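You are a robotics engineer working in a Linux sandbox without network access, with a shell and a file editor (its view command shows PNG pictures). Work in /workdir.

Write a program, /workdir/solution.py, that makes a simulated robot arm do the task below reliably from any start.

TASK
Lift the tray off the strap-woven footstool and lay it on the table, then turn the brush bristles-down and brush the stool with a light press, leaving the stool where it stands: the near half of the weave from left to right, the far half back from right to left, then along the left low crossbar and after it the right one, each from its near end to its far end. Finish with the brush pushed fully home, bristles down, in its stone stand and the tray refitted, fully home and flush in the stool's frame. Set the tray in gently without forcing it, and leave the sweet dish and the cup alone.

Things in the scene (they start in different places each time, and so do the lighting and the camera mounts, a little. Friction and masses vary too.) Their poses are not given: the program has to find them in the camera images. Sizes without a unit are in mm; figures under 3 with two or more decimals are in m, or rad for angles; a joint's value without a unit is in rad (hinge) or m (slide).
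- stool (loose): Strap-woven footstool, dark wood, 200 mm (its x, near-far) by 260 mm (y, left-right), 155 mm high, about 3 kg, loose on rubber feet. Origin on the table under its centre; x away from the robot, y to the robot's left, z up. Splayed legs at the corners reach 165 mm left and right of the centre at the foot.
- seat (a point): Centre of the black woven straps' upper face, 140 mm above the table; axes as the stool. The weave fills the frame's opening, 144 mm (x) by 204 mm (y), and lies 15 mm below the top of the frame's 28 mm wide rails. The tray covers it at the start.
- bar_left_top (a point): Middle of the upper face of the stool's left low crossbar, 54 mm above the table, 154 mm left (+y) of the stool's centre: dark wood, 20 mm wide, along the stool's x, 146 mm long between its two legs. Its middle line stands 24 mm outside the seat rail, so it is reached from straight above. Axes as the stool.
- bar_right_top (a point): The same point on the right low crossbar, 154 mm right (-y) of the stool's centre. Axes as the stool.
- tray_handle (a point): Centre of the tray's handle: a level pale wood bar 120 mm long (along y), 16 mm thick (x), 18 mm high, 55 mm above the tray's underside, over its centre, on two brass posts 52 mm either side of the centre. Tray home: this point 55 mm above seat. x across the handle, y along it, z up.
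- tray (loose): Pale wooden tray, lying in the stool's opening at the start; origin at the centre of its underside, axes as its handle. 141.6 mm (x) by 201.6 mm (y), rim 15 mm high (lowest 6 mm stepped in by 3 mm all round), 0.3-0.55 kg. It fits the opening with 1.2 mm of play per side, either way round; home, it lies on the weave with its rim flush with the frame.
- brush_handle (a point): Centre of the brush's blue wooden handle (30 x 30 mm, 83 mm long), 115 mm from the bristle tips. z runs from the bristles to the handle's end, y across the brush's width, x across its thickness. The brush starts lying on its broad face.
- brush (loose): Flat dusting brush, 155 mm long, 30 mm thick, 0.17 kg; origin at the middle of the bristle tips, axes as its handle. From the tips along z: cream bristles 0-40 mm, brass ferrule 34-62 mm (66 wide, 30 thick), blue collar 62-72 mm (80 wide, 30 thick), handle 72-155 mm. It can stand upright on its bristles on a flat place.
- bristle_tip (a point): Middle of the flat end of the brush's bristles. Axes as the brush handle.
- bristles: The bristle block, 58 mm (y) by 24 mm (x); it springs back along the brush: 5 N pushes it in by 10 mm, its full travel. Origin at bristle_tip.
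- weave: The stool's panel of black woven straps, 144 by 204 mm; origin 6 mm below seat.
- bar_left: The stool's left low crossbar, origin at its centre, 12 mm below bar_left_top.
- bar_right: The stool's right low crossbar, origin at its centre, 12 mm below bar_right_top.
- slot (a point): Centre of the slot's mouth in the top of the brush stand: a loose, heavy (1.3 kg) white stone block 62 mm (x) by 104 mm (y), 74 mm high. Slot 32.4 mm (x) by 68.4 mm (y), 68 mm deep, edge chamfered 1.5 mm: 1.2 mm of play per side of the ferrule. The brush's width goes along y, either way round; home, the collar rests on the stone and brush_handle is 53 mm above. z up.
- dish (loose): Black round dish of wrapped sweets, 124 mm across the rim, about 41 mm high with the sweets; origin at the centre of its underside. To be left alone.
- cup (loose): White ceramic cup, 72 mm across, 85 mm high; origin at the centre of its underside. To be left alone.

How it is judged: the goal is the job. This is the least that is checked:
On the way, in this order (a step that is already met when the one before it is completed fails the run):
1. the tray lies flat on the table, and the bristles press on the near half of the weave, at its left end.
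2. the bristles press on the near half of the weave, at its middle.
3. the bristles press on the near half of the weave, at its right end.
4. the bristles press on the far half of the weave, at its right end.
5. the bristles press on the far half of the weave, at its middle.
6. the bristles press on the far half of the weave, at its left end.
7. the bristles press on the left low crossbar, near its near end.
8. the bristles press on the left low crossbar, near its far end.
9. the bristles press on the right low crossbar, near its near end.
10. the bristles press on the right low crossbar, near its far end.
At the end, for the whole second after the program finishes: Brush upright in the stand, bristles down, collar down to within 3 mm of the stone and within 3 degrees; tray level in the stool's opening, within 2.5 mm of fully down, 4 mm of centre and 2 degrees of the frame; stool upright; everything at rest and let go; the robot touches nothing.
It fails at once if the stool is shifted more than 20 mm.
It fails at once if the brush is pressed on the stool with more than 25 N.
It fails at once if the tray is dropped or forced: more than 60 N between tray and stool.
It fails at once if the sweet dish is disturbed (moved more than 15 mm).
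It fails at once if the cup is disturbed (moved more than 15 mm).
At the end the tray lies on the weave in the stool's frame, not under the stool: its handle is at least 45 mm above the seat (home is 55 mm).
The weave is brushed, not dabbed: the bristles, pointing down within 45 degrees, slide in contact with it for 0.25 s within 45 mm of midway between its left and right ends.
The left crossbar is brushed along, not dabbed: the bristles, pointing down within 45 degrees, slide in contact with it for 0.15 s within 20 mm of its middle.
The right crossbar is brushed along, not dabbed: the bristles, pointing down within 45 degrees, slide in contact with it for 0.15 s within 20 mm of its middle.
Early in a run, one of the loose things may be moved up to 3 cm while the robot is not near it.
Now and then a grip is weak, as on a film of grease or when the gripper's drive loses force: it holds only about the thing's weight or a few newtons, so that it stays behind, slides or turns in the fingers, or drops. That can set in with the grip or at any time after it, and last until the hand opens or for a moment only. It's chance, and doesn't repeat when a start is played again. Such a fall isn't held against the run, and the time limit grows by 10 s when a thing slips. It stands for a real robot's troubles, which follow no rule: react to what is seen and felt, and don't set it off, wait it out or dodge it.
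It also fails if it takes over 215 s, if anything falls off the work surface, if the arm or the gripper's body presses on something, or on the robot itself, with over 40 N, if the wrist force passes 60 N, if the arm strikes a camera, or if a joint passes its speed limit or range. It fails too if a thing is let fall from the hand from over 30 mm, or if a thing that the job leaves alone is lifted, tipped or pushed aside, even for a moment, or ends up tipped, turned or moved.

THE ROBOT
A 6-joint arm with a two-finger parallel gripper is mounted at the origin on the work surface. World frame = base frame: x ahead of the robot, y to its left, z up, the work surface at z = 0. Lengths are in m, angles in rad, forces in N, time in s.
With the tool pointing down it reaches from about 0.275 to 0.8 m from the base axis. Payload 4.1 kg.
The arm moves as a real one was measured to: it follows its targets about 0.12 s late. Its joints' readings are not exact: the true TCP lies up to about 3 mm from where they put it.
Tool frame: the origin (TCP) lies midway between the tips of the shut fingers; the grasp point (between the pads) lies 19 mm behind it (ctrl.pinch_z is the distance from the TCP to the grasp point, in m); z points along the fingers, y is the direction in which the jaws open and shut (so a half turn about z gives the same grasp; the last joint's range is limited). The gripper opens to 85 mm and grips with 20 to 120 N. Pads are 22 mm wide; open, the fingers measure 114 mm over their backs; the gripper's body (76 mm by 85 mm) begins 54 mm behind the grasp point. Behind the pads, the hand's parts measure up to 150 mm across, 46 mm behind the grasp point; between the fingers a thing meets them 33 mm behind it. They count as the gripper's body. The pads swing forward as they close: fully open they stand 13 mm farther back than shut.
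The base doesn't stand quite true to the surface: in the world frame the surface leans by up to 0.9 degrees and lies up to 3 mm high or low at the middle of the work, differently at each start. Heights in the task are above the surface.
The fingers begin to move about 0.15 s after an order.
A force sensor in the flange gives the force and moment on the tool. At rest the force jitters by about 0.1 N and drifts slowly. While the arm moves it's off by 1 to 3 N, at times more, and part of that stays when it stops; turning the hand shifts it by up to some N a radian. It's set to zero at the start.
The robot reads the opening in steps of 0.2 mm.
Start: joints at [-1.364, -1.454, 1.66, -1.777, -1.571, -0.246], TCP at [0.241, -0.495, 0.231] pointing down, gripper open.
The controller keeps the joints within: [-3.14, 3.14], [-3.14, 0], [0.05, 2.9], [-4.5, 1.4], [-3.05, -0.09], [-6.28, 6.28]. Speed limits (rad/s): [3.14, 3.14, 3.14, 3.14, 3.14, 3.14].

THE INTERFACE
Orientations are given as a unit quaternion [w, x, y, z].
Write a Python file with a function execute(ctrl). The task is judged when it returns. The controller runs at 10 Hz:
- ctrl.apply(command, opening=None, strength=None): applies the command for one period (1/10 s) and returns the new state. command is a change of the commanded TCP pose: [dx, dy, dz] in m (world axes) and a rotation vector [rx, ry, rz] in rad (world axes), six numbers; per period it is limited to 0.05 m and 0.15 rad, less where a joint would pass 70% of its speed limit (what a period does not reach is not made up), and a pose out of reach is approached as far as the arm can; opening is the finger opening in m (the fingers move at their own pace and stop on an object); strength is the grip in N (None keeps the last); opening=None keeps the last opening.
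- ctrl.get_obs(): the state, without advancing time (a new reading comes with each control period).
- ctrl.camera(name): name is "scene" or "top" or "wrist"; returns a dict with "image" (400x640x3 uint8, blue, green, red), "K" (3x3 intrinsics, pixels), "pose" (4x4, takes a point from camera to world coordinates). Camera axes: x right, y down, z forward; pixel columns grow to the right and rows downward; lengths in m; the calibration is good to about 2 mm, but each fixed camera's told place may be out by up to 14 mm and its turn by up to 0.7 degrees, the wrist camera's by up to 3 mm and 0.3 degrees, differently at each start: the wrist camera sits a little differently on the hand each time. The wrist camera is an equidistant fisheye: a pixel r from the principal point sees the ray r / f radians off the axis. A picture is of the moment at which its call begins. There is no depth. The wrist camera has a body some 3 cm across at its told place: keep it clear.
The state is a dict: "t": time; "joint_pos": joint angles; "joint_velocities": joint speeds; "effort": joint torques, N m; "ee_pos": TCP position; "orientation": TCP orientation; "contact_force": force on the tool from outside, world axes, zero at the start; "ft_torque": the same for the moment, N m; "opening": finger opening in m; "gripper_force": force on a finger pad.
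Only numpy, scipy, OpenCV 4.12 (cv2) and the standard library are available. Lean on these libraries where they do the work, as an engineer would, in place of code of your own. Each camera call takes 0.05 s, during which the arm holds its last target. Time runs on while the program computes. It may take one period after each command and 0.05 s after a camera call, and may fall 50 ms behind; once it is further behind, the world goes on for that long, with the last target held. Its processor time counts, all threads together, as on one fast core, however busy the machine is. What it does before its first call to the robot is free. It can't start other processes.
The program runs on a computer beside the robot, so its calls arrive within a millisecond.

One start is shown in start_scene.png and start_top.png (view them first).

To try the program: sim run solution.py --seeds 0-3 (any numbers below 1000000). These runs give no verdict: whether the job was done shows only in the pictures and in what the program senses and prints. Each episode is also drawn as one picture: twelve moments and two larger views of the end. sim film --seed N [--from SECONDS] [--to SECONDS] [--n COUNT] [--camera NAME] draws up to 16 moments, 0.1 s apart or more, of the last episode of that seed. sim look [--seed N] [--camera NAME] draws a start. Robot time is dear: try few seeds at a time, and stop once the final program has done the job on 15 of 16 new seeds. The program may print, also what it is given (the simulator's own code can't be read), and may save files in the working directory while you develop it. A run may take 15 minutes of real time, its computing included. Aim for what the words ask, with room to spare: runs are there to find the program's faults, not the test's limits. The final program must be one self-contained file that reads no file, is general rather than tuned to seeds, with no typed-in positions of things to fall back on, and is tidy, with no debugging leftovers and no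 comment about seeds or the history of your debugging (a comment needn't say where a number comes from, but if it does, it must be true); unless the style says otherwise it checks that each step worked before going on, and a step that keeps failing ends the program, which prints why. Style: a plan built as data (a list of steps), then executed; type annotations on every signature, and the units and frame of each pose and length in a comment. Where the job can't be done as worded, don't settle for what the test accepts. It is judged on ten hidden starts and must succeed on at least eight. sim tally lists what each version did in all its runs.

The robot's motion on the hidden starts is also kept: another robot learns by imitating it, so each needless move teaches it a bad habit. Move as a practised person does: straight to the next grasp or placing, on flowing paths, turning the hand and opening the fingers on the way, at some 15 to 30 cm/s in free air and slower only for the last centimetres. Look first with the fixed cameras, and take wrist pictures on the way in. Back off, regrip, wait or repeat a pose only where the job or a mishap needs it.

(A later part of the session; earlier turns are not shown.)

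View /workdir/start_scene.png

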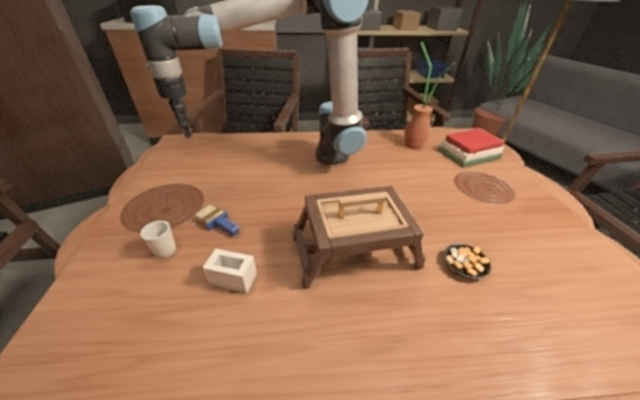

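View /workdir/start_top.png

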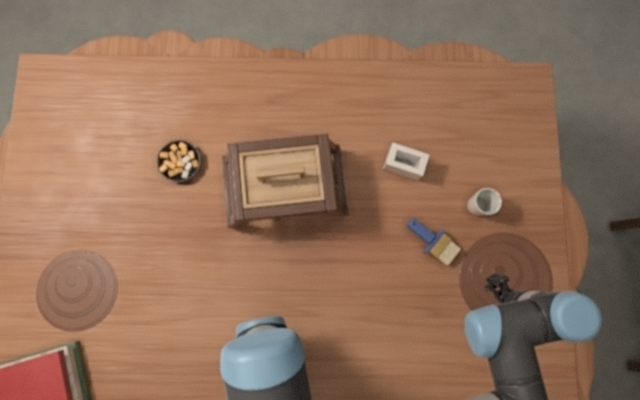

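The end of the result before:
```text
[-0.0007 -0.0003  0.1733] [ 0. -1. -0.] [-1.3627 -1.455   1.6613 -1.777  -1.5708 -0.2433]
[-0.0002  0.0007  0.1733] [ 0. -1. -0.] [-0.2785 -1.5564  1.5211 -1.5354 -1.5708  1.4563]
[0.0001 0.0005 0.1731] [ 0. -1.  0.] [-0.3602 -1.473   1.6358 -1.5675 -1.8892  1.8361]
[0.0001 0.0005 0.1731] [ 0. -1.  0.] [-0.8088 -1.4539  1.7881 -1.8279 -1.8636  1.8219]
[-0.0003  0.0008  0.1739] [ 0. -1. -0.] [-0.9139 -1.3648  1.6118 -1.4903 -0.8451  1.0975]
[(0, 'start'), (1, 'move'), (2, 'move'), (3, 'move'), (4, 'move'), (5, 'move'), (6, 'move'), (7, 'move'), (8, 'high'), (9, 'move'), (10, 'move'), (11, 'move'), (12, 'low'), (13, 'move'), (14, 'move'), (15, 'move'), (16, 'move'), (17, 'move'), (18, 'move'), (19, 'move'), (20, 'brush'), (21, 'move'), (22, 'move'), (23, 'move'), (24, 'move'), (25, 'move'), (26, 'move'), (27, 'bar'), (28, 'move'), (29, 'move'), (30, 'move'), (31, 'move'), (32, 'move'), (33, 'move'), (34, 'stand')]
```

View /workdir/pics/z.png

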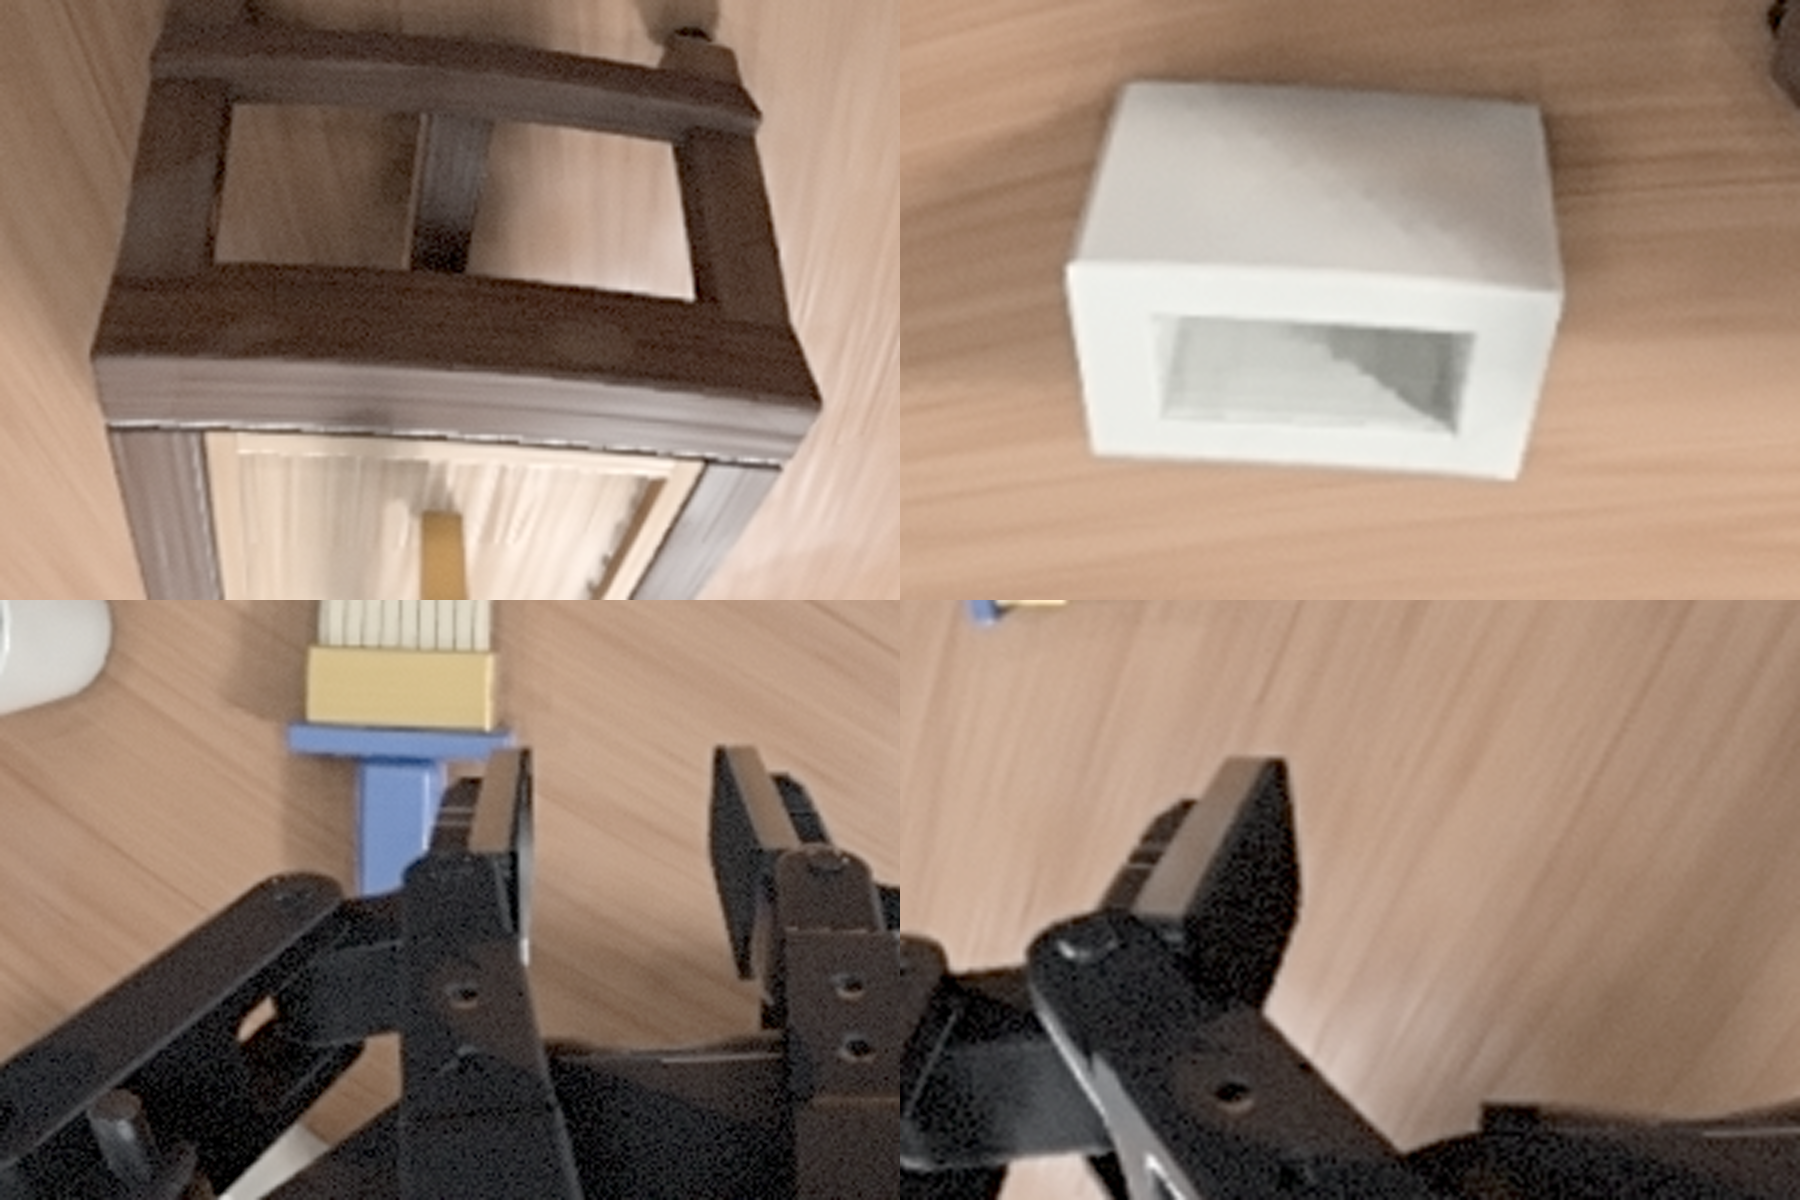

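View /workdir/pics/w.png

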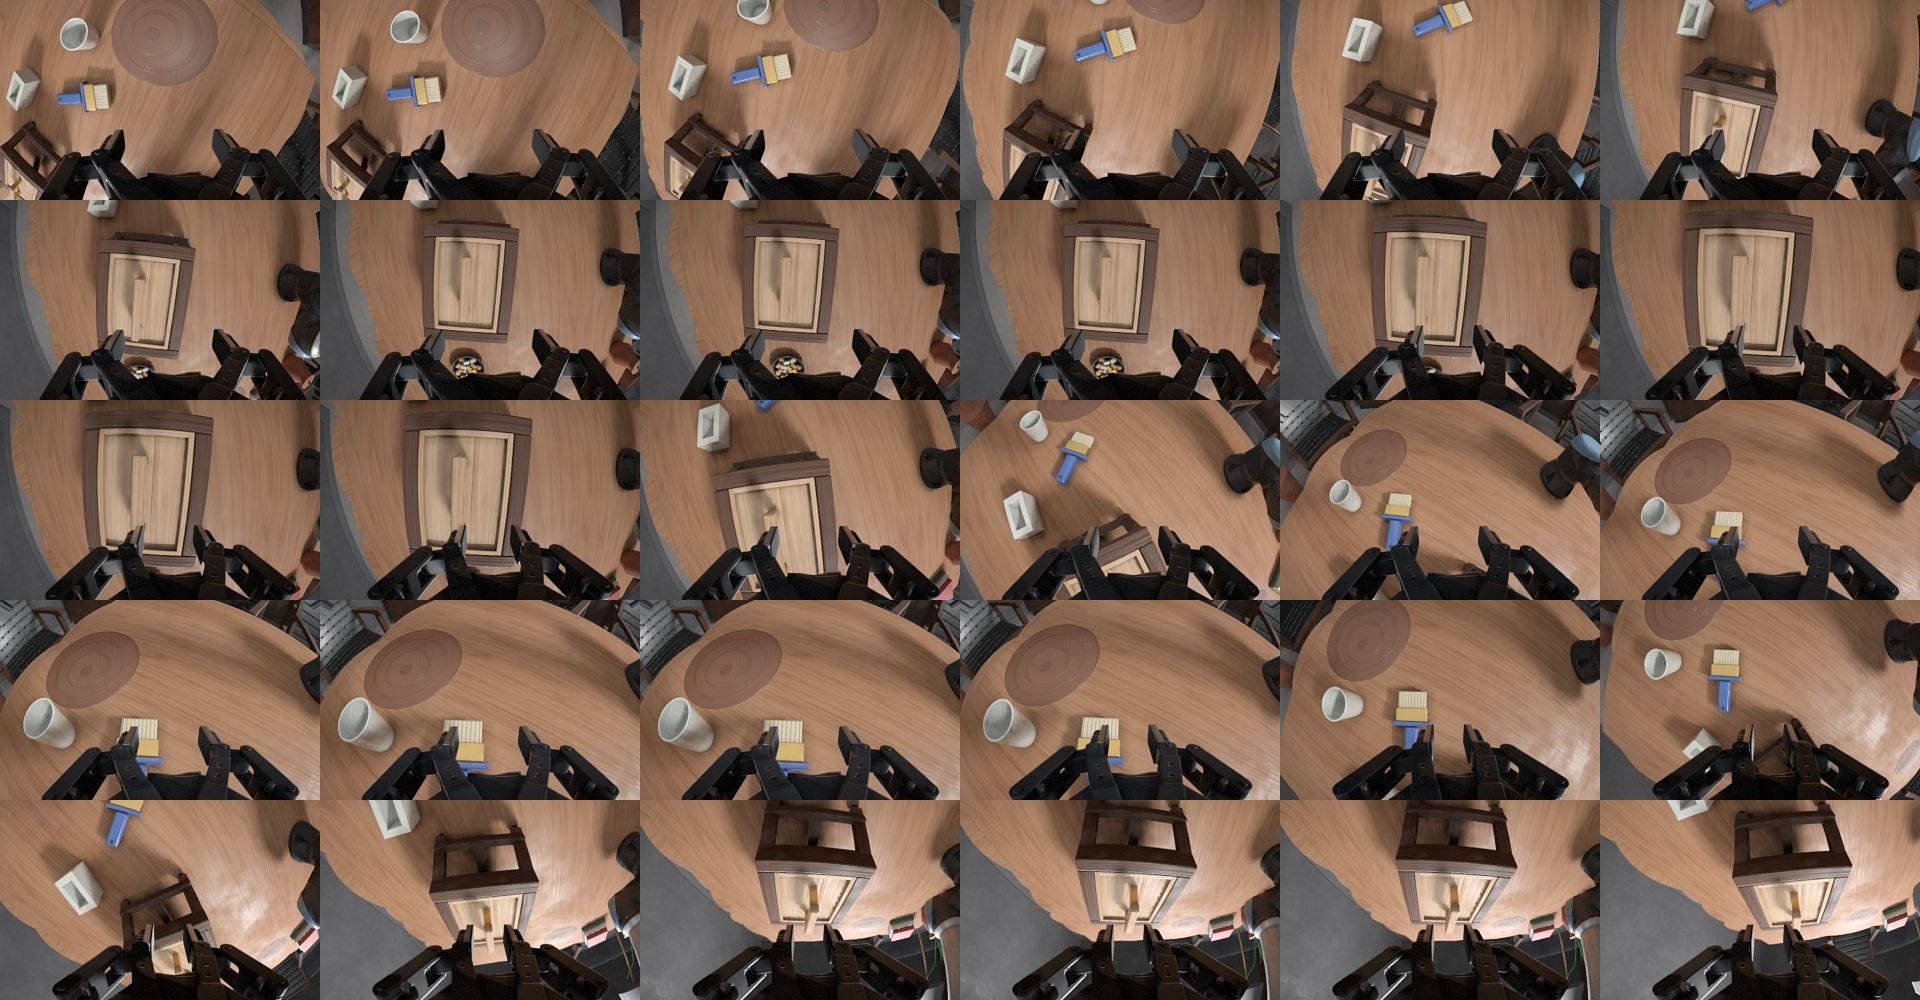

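```bash
cd /workdir; cat > dev/part1.py <<'E'
"""Lift the tray off the footstool, brush the stool, stand the brush up and refit the tray.

Conventions: lengths in m, angles in rad, forces in N, times in s, unless a comment says mm.
A Pose is a 4x4 matrix that takes points from a thing's own frame to the world (base) frame,
unless a comment names another frame. A thing's own frame is the one in the task description.
"""
from __future__ import annotations

import itertools
from collections import deque
from dataclasses import dataclass, field
from functools import cached_property
from typing import Any, Callable, Iterable, Sequence

import cv2
import numpy as np
from scipy.ndimage import uniform_filter1d
from scipy.spatial.transform import Rotation, Slerp

cv2.setNumThreads(1)

Array = np.ndarray
Pose = np.ndarray
UP = np.array([0.0, 0.0, 1.0])


# ---------------------------------------------------------------- geometry

def shift(x: float = 0.0, y: float = 0.0, z: float = 0.0) -> Pose:
    """Translation by (x, y, z) m."""
    result = np.eye(4)
    result[:3, 3] = x, y, z
    return result


def turn(x: float = 0.0, y: float = 0.0, z: float = 0.0) -> Pose:
    """Rotation by the rotation vector (x, y, z) rad."""
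    result = np.eye(4)
    result[:3, :3] = cv2.Rodrigues(np.array([x, y, z], float))[0]
    return result


def inv(pose: Pose) -> Pose:
    return np.linalg.inv(pose)


def carry(pose: Pose, points: Array) -> Array:
    """Points (n, 3) taken through one pose, giving (n, 3), or through m poses, giving (m, n, 3)."""
    return points @ np.swapaxes(pose[..., :3, :3], -1, -2) + pose[..., None, :3, 3]


def gap(start: Pose, end: Pose) -> tuple[Array, Array]:
    """Translation (m) and rotation vector (rad) from start to end, in their parent frame."""
    return end[:3, 3] - start[:3, 3], Rotation.from_matrix(end[:3, :3] @ start[:3, :3].T).as_rotvec()


def displaced(pose: Pose, move: Array, spin: Array = np.zeros(3)) -> Pose:
    """The pose moved (m) and turned about its own origin (rad), both in its parent's axes."""
    result = turn(*spin) @ pose
    result[:3, 3] = pose[:3, 3] + move
    return result


def norm(vector: Array) -> Any:
    return np.linalg.norm(vector, axis=-1)


def unit(vector: Array) -> Array:
    return vector / (norm(vector)[..., None] + 1e-12)


def tilt(pose: Pose) -> float:
    """Angle (rad) of the pose's z axis from the vertical."""
    return float(np.arccos(np.clip(pose[2, 2], -1, 1)))


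def nearest_way_round(pose: Pose, like: Pose) -> Pose:
    """The pose, or the pose half turned about its z, whichever has its y nearer to like's y."""
    return pose if pose[:3, 1] @ like[:3, 1] >= 0 else pose @ turn(z=np.pi)


def box(x: tuple[float, float] | float, y: tuple[float, float] | float,
        z: tuple[float, float]) -> Array:
    """Low and high corner (2, 3) in m, from limits in mm; one number is a width centred on 0."""
    return np.array([s if isinstance(s, tuple) else (-s / 2, s / 2) for s in (x, y, z)]).T / 1000


def mirrored(block: Array, axes: Sequence[int]) -> list[Array]:
    """The box and its mirror images in the given axes."""
    signs = itertools.product(*[(1, -1) if axis in axes else (1,) for axis in range(3)])
    return [np.sort(block * sign, axis=0) for sign in signs]


def corners(block: Array) -> Array:
    return np.array(list(itertools.product(*block.T)))


def distance_to_boxes(points: Array, blocks: Array) -> Array:
    """Signed distance (m) from points (..., 3) to the nearest of the boxes (k, 2, 3)."""
    excess = np.abs(points[..., None, :] - blocks.mean(1)) - (blocks[:, 1] - blocks[:, 0]) / 2
    return (norm(np.maximum(excess, 0)) + np.minimum(excess.max(-1), 0)).min(-1)


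def hidden(points: Array, eye: Array, blocks: Array, pose: Pose) -> Array:
    """Which world points the boxes, given in the frame of pose, hide from the world point eye."""
    eye = carry(inv(pose), eye[None])[0]
    reach = 1 / (carry(inv(pose), points).T - eye[:, None] + 1e-12)
    result = np.zeros(len(points), bool)
    for low, high in blocks - eye:
        a, b = low[:, None] * reach, high[:, None] * reach
        result |= np.maximum(np.minimum(a, b).max(0), 0) < np.minimum(np.maximum(a, b).min(0), 1)
    return result


# ---------------------------------------------------------------- shapes

@dataclass(frozen=True)
class Edges:
    """Points along a thing's edges, in its own frame (m)."""
    points: Array
    along: Array    # unit direction of the edge
    faces: Array    # (n, 2, 3) normals of the two faces that meet there
    bevel: Array    # radius to which the edge is rounded
    marked: Array   # visible against the thing itself, not only on its outline


def edges(block: Array, step: float, bevel: float = 0.0,
          marks: Sequence[tuple[int, int]] = (), outline: bool = True) -> Edges:
    """A box's edges, a point every step mm, rounded to bevel mm.

    marks names the faces (axis, 0 for low or 1 for high) whose borders show in any view;
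    without outline only those borders are kept.
    """
    rows = []
    for axis in range(3):
        a, b = (axis + 1) % 3, (axis + 2) % 3
        count = max(1, round((block[1, axis] - block[0, axis]) * 1000 / step))
        for i, j in itertools.product((0, 1), repeat=2):
            marked = (a, i) in marks or (b, j) in marks
            faces = np.eye(3)[[a, b]] * [[2 * i - 1], [2 * j - 1]]
            for place in np.linspace(*block[:, axis], count + 2)[1:-1] if marked or outline else ():
                point = np.zeros(3)
                point[[axis, a, b]] = place, block[i, a], block[j, b]
                rows.append((point, np.eye(3)[axis], faces, bevel / 1000, marked))
    return Edges(*map(np.array, zip(*rows)))


def joined(*parts: Edges) -> Edges:
    return Edges(*(np.concatenate([getattr(p, name) for p in parts]) for name in Edges.__annotations__))


def disc(diameter: float, heights: tuple[float, float]) -> Array:
    """Points (m) round an upright cylinder given in mm."""
    angles = np.linspace(0, 2 * np.pi, 16, endpoint=False)
    return np.array([(diameter / 2 * np.cos(a), diameter / 2 * np.sin(a), z)
                     for a in angles for z in heights]) / 1000


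# Colours against the table's, as differences of log(G), log(G G / R B) and log(B / R).
Colour = tuple[float, float, float]
PALE_WOOD: Colour = (0.3, 0.09, 0.12)
DARK_WOOD: Colour = (-0.55, -0.04, 0.1)
BLACK: Colour = (-0.95, 0.03, 0.4)
WHITE: Colour = (0.45, 0.06, 0.48)
HOLLOW: Colour = (-0.05, 0.07, 0.48)
BLUE: Colour = (-0.2, -0.08, 1.1)
BRASS: Colour = (0.25, 0.25, -0.05)
CREAM: Colour = (0.45, 0.15, 0.33)
SWEETS: Colour = (0.0, 0.18, 0.0)
COLOUR_WEIGHTS = np.array([1.0, 5.0, 1.5], np.float32)


@dataclass(frozen=True)
class Shape:
    """What a thing looks like and takes up, in its own frame (m)."""
    solid: Array                              # boxes (k, 2, 3)
    paint: Sequence[tuple[Array, Colour]]     # convex patches, back to front, as seen from above
    height: float                             # of the face seen from above, at rest on the table
    period: float                             # turn (rad) after which it looks the same; 0 if round
    edges: Edges | None = None
    rest: Pose = field(default_factory=shift)  # pose at rest on the table, in a frame on the table


TOP = ((2, 1),)
FRAME, OPENING = box(200, 260, (125, 155)), box(144, 204, (155, 155))
CROSSBARS = mirrored(box(200, (144, 164), (30, 54)), [1])
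STOOL = Shape(
    solid=np.array([*mirrored(box((72, 100), 260, (125, 155)), [0]),
                    *mirrored(box(200, (102, 130), (125, 155)), [1]),
                    box(144, 204, (128, 140)), box(24, 290, (30, 54)), *CROSSBARS,
                    *mirrored(box((73, 100), (108, 140), (90, 125)), [0, 1]),
                    *mirrored(box((73, 100), (118, 150), (54, 90)), [0, 1]),
                    *mirrored(box((73, 100), (130, 165), (0, 54)), [0, 1])]),
    paint=[(corners(FRAME), DARK_WOOD), (corners(OPENING), BLACK)],
    height=0.155, period=np.pi,
    edges=joined(edges(FRAME, 8, 1.5), edges(OPENING, 8, marks=TOP, outline=False)))
COVERED_STOOL = Shape(
    solid=STOOL.solid, paint=[(corners(FRAME), DARK_WOOD), (corners(OPENING), PALE_WOOD)],
    height=0.155, period=np.pi, edges=edges(FRAME, 6, 1.5))

TRAY_RIM = box(141.6, 201.6, (6, 15))
TRAY = Shape(
    solid=np.array([box(141.6, 201.6, (0, 15)), box(16, 120, (15, 64))]),
    paint=[(corners(TRAY_RIM), PALE_WOOD)],
    height=0.015, period=np.pi, edges=edges(TRAY_RIM, 5, 0.5, TOP))

BRISTLES, FERRULE = box(24, 58, (0, 34)), box(30, 66, (34, 62))
COLLAR, HANDLE = box(30, 80, (62, 72)), box(30, 30, (72, 155))
BRUSH = Shape(
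    solid=np.array([BRISTLES, FERRULE, COLLAR, HANDLE]),
    paint=[(corners(BRISTLES), CREAM), (corners(FERRULE), BRASS),
           (corners(COLLAR), BLUE), (corners(HANDLE), BLUE)],
    height=0.025, period=2 * np.pi,
    edges=joined(edges(BRISTLES, 3), edges(FERRULE, 3, 1.5, ((2, 0), (2, 1))),
                 edges(COLLAR, 3, 1.5), edges(HANDLE, 3, 3)),
    rest=shift(x=0.08, z=0.015) @ turn(y=-np.pi / 2))

STONE, MOUTH = box(62, 104, (0, 74)), box(34, 70, (74, 74))
STAND = Shape(
    solid=np.array([STONE]), paint=[(corners(STONE), WHITE), (corners(MOUTH), HOLLOW)],
    height=0.074, period=np.pi,
    edges=joined(edges(STONE, 4, 1.0, TOP), edges(MOUTH, 6, marks=TOP, outline=False)))

CUP = Shape(solid=np.array([box(72, 72, (0, 85))]), height=0.085, period=0,
            paint=[(disc(72, (20, 85)), WHITE), (disc(54, (85, 85)), HOLLOW)])
DISH = Shape(solid=np.array([box(124, 124, (0, 41))]), height=0.03, period=0,
             paint=[(disc(124, (25, 25)), BLACK), (disc(96, (35, 35)), SWEETS)])

# The finger pads at full opening, in the tool frame.
PAD_BOXES = np.array(mirrored(box(22, (42.7, 50), (-50.5, -13)), [1]))
PADS = Shape(solid=PAD_BOXES, paint=[], height=0, period=0,
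             edges=joined(*(edges(pad, 1.2) for pad in PAD_BOXES)))


def hand_boxes(opening: float) -> Array:
    """Boxes (tool frame) round all that the hand hides from its camera at an opening (m)."""
    half = opening * 500
    return np.array([*mirrored(box(26, (half - 1.5, half + 16), (-50, 3 - 13 * (opening / 0.085) ** 3)), [1]),
                     *mirrored(box(42, (min(half - 4, 25), 78), (-110, -38 - 12 * opening / 0.085)), [1]),
                     box(72, 90, (-130, -68))])


# ---------------------------------------------------------------- vision

@dataclass
class View:
    """One picture and the camera that took it."""
    image: Array
    intrinsics: Array
    pose: Pose
    fisheye: bool
    screens: list[tuple[Array, Pose]] = field(default_factory=list)  # boxes that may be in the way

    @property
    def eye(self) -> Array:
        return self.pose[:3, 3]

    @cached_property
    def pixels(self) -> Array:
        return self.image.astype(np.float32) + 8

    @cached_property
    def table_colour(self) -> Array:
        """The commonest reddish colour in the picture."""
        colours = log_colour(self.pixels[::6, ::6].reshape(-1, 3))
        return np.median(colours[(colours[:, 2] < np.median(colours[:, 2])) & (colours[:, 0] > 4)], axis=0)

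    def project(self, points: Array) -> Array:
        """World points (..., 3) as pixels (..., 2)."""
        rays = (points - self.eye) @ self.pose[:3, :3]
        if self.fisheye:
            radius = np.hypot(rays[..., 0], rays[..., 1]) + 1e-12
            scale = np.arctan2(radius, rays[..., 2]) / radius
        else:
            scale = 1 / np.maximum(rays[..., 2], 1e-3)
        return rays[..., :2] * scale[..., None] * self.intrinsics[0, 0] + self.intrinsics[:2, 2]

    def sample(self, where: Array) -> Array:
        """The picture's values at a grid of pixel positions (rows, columns, 2)."""
        return cv2.remap(self.pixels, where.astype(np.float32), None, cv2.INTER_LINEAR,
                         borderMode=cv2.BORDER_REPLICATE)

    def shows(self, points: Array) -> Array:
        """Which world points (n, 3) are in the picture and behind no screen."""
        where = self.project(points)
        result = ((where > 4) & (where < np.array(self.image.shape[1::-1]) - 5)).all(1)
        for blocks, pose in self.screens:
            result &= ~hidden(points, self.eye, blocks, pose)
        return result


def log_colour(pixels: Array) -> Array:
    """Lightness, yellowness and blueness of BGR values; shadows change only the first."""
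    return np.log(pixels) @ np.array([[0, -1, 1], [1, 2, 0], [0, -1, -1]], np.float32)


def search_table(shape: Shape, view: View, around: Pose, reach: tuple[float, float],
                 yaws: Iterable[float], cell: float) -> tuple[Pose, float]:
    """Where a thing at rest best matches the picture, and how well (1 is perfect).

    Tries shifts of up to reach (m, world x and y) from the pose around, and the yaws (rad) on
    top of its own, on a level map of the picture with cells of cell m.
    """
    centre = carry(around @ inv(shape.rest), np.array([[0, 0, shape.height]]))[0]

    def outlines(yaw: float) -> list[Array]:
        """The patches as the map shows them, in cells from the centre."""
        pose = shift(*centre) @ turn(z=yaw) @ shift(*-centre) @ around
        rays = [carry(pose, points) - view.eye for points, _ in shape.paint]
        return [(view.eye + r * (centre[2] - view.eye[2]) / np.minimum(r[:, 2:], -0.02) - centre)[:, :2] / cell
                for r in rays]

    trials = {yaw: outlines(yaw) for yaw in yaws}
    spread = np.vstack([patch for patches in trials.values() for patch in patches])
    half = np.ceil(np.minimum(np.abs(spread).max(0), 0.2 / cell) + 0.012 / cell).astype(int)
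    slack = np.ceil(np.array(reach) / cell).astype(int)
    xs, ys = np.meshgrid(*(np.arange(-n, n + 1) * cell for n in half + slack))
    grid = centre + np.stack([xs, ys, 0 * xs], -1)
    colours = (log_colour(view.sample(view.project(grid))) - view.table_colour) * COLOUR_WEIGHTS
    colours[~view.shows(grid.reshape(-1, 3)).reshape(xs.shape)] = 0
    size = tuple(2 * half + 1)
    variance = (cv2.blur(colours ** 2, size) - cv2.blur(colours, size) ** 2).sum(-1)
    variance = variance[half[1]:-half[1], half[0]:-half[0]]

    best_score, best_pose = -np.inf, around
    for yaw, patches in trials.items():
        template = np.zeros((size[1], size[0], 3), np.float32)
        for patch, (_, colour) in zip(patches, shape.paint):
            hull = cv2.convexHull(np.round((patch + half) * 16).astype(np.int32))
            cv2.fillConvexPoly(template, hull, (COLOUR_WEIGHTS * colour).tolist(), shift=4)
        template = cv2.GaussianBlur(template, (3, 3), 0.7)
        template -= template.mean((0, 1))
        common = cv2.matchTemplate(colours, template, cv2.TM_CCORR) / np.prod(size)
        _, score, _, peak = cv2.minMaxLoc(2 * common / (variance + (template ** 2).sum(-1).mean()))
        if score > best_score:
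            place = centre + np.append((peak - slack) * cell, 0)
            best_score, best_pose = score, shift(*place) @ turn(z=yaw) @ shift(*-centre) @ around
    return best_pose, best_score


def visible_edges(shape: Shape, pose: Pose, view: View) -> tuple[Array, Array]:
    """The edge points that the view shows and their directions, in the thing's frame."""
    model = shape.edges
    sight = unit(carry(inv(pose), view.eye[None]) - model.points)
    facing = np.einsum('nfk,nk->nf', model.faces, sight)
    on_outline = (facing > 0).sum(1) == 1
    outward = model.faces.sum(1)
    sideways = unit(np.cross(model.along, sight))
    sideways *= np.sign((sideways * outward).sum(1, keepdims=True))
    points = model.points + model.bevel[:, None] * np.where(on_outline[:, None], sideways - outward,
                                                            -0.3 * outward)
    wanted = on_outline | (model.marked & (facing.max(1) > 0))
    wanted &= np.abs((model.along * sight).sum(1)) < 0.97
    points, along = points[wanted], model.along[wanted]
    probes = carry(pose, model.points[wanted] + 0.0004 * outward[wanted] + 0.001 * sight[wanted])
    cores = shape.solid + np.array([[0.0006], [-0.0006]])
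    shown = view.shows(probes) & ~hidden(probes, view.eye, cores, pose)
    return points[shown], along[shown]


def edge_offsets(view: View, where: Array, normal: Array, reach: float) -> tuple[Array, Array]:
    """Offset (pixels) along each normal to the clearest nearby edge, and that edge's contrast."""
    steps = np.arange(-reach - 1.5, reach + 1.6, 0.5)
    line = where[:, None] + steps[:, None] * normal[:, None]
    across = 1.5 * normal[:, None, ::-1] * [1, -1]
    profile = view.sample(line) + view.sample(line + across) + view.sample(line - across)
    profile /= profile.mean(1, keepdims=True)
    slope = profile[:, 4:] - profile[:, :-4]
    contrast = np.sqrt(slope.mean(-1) ** 2 + 4 * (np.diff(slope, axis=-1) ** 2).sum(-1))
    before, here, after = contrast[:, :-2], contrast[:, 1:-1], contrast[:, 2:]
    steps = steps[3:-3]
    merit = here * ((here >= before) & (here > after)) * np.exp(-(steps / reach) ** 2)
    peak = np.arange(len(where)), merit.argmax(1)
    bend = np.minimum(before[peak] - 2 * here[peak] + after[peak], -1e-6)
    fine = np.clip((before[peak] - after[peak]) / (2 * bend), -0.5, 0.5)
    return steps[peak[1]] + 0.5 * fine, here[peak] * (merit[peak] > 0)


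@dataclass(frozen=True)
class Fit:
    pose: Pose
    seen: int       # edge points in view
    agreed: float   # share of them that lie on an edge in the picture

    @property
    def good(self) -> bool:
        return self.seen >= 40 and self.agreed > 0.6


def fit_edges(shape: Shape, guess: Pose, view: View, doubt: Array,
              reaches: Sequence[float] = (8, 5, 3, 2)) -> Fit:
    """Refine a pose by laying the shape's edges on the picture's.

    doubt is how far the guess may be out along (m) and about (rad) the thing's own axes;
    reaches are the search distances (pixels) of successive rounds.
    """
    points, along = visible_edges(shape, guess, view)
    if len(points) < 20:
        return Fit(guess, len(points), 0.0)
    pivot = shape.solid.mean((0, 1)) * UP
    change, pose = np.zeros(6), guess
    for reach in reaches:
        where = view.project(carry(pose, points))
        slopes = np.stack([view.project(carry(pose, points + step)) - where
                           for step in 1e-5 * np.eye(3)], -1) / 1e-5
        normal = unit(np.einsum('nij,nj->ni', slopes, along))[:, ::-1] * [1, -1]
        offset, contrast = edge_offsets(view, where, normal, reach)
        pull = np.einsum('ni,nij->nj', normal, slopes)
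        jacobian = np.hstack([pull, np.cross(points - pivot, pull)])
        step = np.zeros(6)
        for tolerance in np.geomspace(reach / 2, max(reach / 6, 0.5), 4):
            weight = np.minimum(contrast / 0.2, 1) / (1 + ((offset - jacobian @ step) / tolerance) ** 2) ** 2
            weighted = jacobian.T * weight * 0.3
            step = np.linalg.solve(weighted @ jacobian + np.diag(doubt ** -2.0),
                                   weighted @ offset - change / doubt ** 2)
        change += step
        pose = guess @ shift(*pivot + change[:3]) @ turn(*change[3:]) @ shift(*-pivot)
    agreed = (np.abs(offset - jacobian @ step) < 1.0) & (contrast > 0.06)
    return Fit(pose, len(points), float(agreed.mean()))
E
cat > dev/tools.py <<'E'
import pickle,cv2,numpy as np,glob,time
from scipy.spatial.transform import Rotation as R
np.set_printoptions(precision=1,suppress=True,linewidth=200)
def tcp(o):
    T=np.eye(4);T[:3,:3]=R.from_quat(o['orientation'],scalar_first=True).as_matrix();T[:3,3]=o['ee_pos'];return T
def fmt(T): return '%s %s'%(T[:3,3]*1e3,np.array2string(R.from_matrix(T[:3,:3]).as_euler('ZYX',degrees=True),precision=2))
def draw(S,view,items,f=3,crop=None):
    im=cv2.resize((255*(view.image/255.)**.7).astype(np.uint8),None,fx=f,fy=f,interpolation=cv2.INTER_CUBIC)
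    for sh,T in items:
        if sh.edges is None: P=S.carry(T,sh.paint[0][0])
        else: P=S.carry(T,S.visible_edges(sh,T,view)[0])
        for p in view.project(P): cv2.circle(im,tuple(np.round(((p+.5)*f-.5)*8).astype(int)),8,(0,255,0),-1,cv2.LINE_AA,3)
    return im if crop is None else im[crop[1]*f:crop[3]*f,crop[0]*f:crop[2]*f]
def grid(ims,n):
    ims=list(ims)+[np.zeros_like(ims[0])]*(-len(ims)%n)
    return np.vstack([np.hstack(ims[i:i+n]) for i in range(0,len(ims),n)])
E
cat > dev/t1.py <<'E'
from tools import *
import part1 as S,warnings;warnings.simplefilter('ignore')
D=[pickle.load(open(f,'rb')) for f in sorted(glob.glob('data/start_*.pkl'))]
ims=[];pads=[];E=[]
for d in D:
    c=d['top'];v=S.View(c['image'],c['K'],c['pose'],False);t=time.time();out=[];sc=[]
    for sh in (S.COVERED_STOOL,S.BRUSH,S.STAND,S.CUP,S.DISH):
        yaws=np.arange(-sh.period/2,sh.period/2,np.radians(10)) if sh.period else [0]
        T,s=S.search_table(sh,v,S.shift(.48)@sh.rest,(.3,.65),yaws,.006)
        out.append((sh,T));sc.append('%.2f %s'%(s,(T[:2,3]*1e3).round()))
    print(sc,'%.2f'%(time.time()-t))
    ims.append(draw(S,v,out,1,(120,100,520,290)))
    c=d['wrist'];w=S.View(c['image'],c['K'],c['pose'],True);T=tcp(d['obs'])
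    w.screens=[(np.array(S.mirrored(S.box(42,(25,78),(-110,-46)),[1])),T)]
    f=S.fit_edges(S.PADS,T,w,np.array([.003]*3+[1e-5]*3),(10,6,4,2))
    e=(S.inv(T)@f.pose)[:3,3]*1e3;E.append(e);print('   pads',e,f.seen,f.agreed)
    pads.append(draw(S,w,[(S.PADS,f.pose)],3,(200,240,480,320)))
print(np.mean(E,0),np.std(E,0))
cv2.imwrite('pics/z.png',grid(ims,4));cv2.imwrite('pics/w.png',grid(pads[:10],2))
E
python3 dev/t1.py
```

View /workdir/pics/z.png

View /workdir/pics/w.png

```text
['0.63 [558. -30.]', '0.88 [ 363. -424.]', '0.74 [ 636. -324.]', '0.82 [ 474. -528.]', '0.55 [636. 294.]'] 3.63
   pads [-1.3  1.5 -2. ] 48 0.875
['0.67 [534.  60.]', '0.85 [ 347. -447.]', '0.81 [594. 342.]', '0.81 [ 480. -516.]', '0.59 [ 594. -306.]'] 3.43
   pads [-0.9 -1.4 -1.5] 48 0.875
['0.66 [540. -18.]', '0.83 [ 351. -430.]', '0.66 [ 504. -510.]', '0.75 [ 510. -510.]', '0.52 [618. 330.]'] 3.17
   pads [-2.   0.8 -0.7] 48 1.0
['0.73 [522. -36.]', '0.87 [ 365. -471.]', '0.71 [612. 318.]', '0.78 [ 540. -558.]', '0.59 [ 612. -330.]'] 3.07
   pads [ 0.4  0.6 -2. ] 48 0.9166666666666666
['0.70 [558.   0.]', '0.89 [ 365. -435.]', '0.82 [600. 330.]', '0.78 [ 522. -516.]', '0.56 [ 624. -306.]'] 3.05
   pads [1.  0.7 0.7] 48 0.8541666666666666
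['0.58 [558.  24.]', '0.86 [ 329. -423.]', '0.77 [ 612. -318.]', '0.78 [ 480. -510.]', '0.59 [606. 330.]'] 3.11
   pads [2.3 1.2 0.4] 48 0.9791666666666666
['0.62 [546. -18.]', '0.81 [ 363. -469.]', '0.78 [ 600. -330.]', '0.70 [ 474. -558.]', '0.54 [588. 336.]'] 2.92
   pads [ 0.1  1.3 -2.8] 48 0.9791666666666666
['0.64 [552.  36.]', '0.88 [ 383. -453.]', '0.81 [606. 312.]', '0.79 [ 480. -528.]', '0.59 [ 642. -318.]'] 3.12
   pads [ 0.3 -0.3 -1.5] 48 0.8333333333333334
['0.67 [540.  36.]', '0.88 [ 335. -459.]', '0.78 [600. 300.]', '0.80 [ 474. -552.]', '0.59 [ 606. -330.]'] 3.10
   pads [-0.4 -0.7 -1.3] 48 0.8958333333333334
['0.60 [576. -18.]', '0.89 [ 339. -442.]', '0.76 [ 624. -306.]', '0.79 [ 534. -504.]', '0.58 [600. 336.]'] 3.01
   pads [ 0.3  1.7 -1.9] 48 0.9583333333333334
['0.77 [564. -30.]', '0.89 [ 347. -417.]', '0.84 [612. 336.]', '0.81 [ 522. -540.]', '0.62 [ 600. -312.]'] 2.30
   pads [-1.4 -1.3  0.1] 48 0.8333333333333334
['0.63 [510.  -6.]', '0.86 [ 365. -435.]', '0.67 [606. 300.]', '0.77 [ 468. -534.]', '0.53 [ 612. -324.]'] 3.07
   pads [-2.1  1.3 -0.5] 48 0.9583333333333334
['0.56 [528.  48.]', '0.84 [ 387. -421.]', '0.74 [ 618. -300.]', '0.77 [ 534. -504.]', '0.54 [594. 312.]'] 3.12
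   pads [ 1.1  0.3 -2.6] 48 0.9583333333333334
['0.65 [576.  42.]', '0.87 [ 393. -409.]', '0.84 [ 636. -324.]', '0.80 [ 540. -504.]', '0.63 [606. 324.]'] 3.09
   pads [ 0.1  1.9 -2.1] 48 0.9791666666666666
['0.62 [558.  -6.]', '0.90 [ 357. -430.]', '0.64 [ 534. -522.]', '0.74 [ 540. -522.]', '0.53 [ 612. -306.]'] 3.21
   pads [-1.   1.2 -1.5] 48 0.8958333333333334
['0.66 [552.  30.]', '0.84 [ 351. -415.]', '0.76 [618. 348.]', '0.79 [ 534. -534.]', '0.68 [ 612. -330.]'] 3.11
   pads [ 0.7 -2.2 -2.6] 48 0.9791666666666666
[-0.2  0.4 -1.4] [1.2 1.2 1. ]
```

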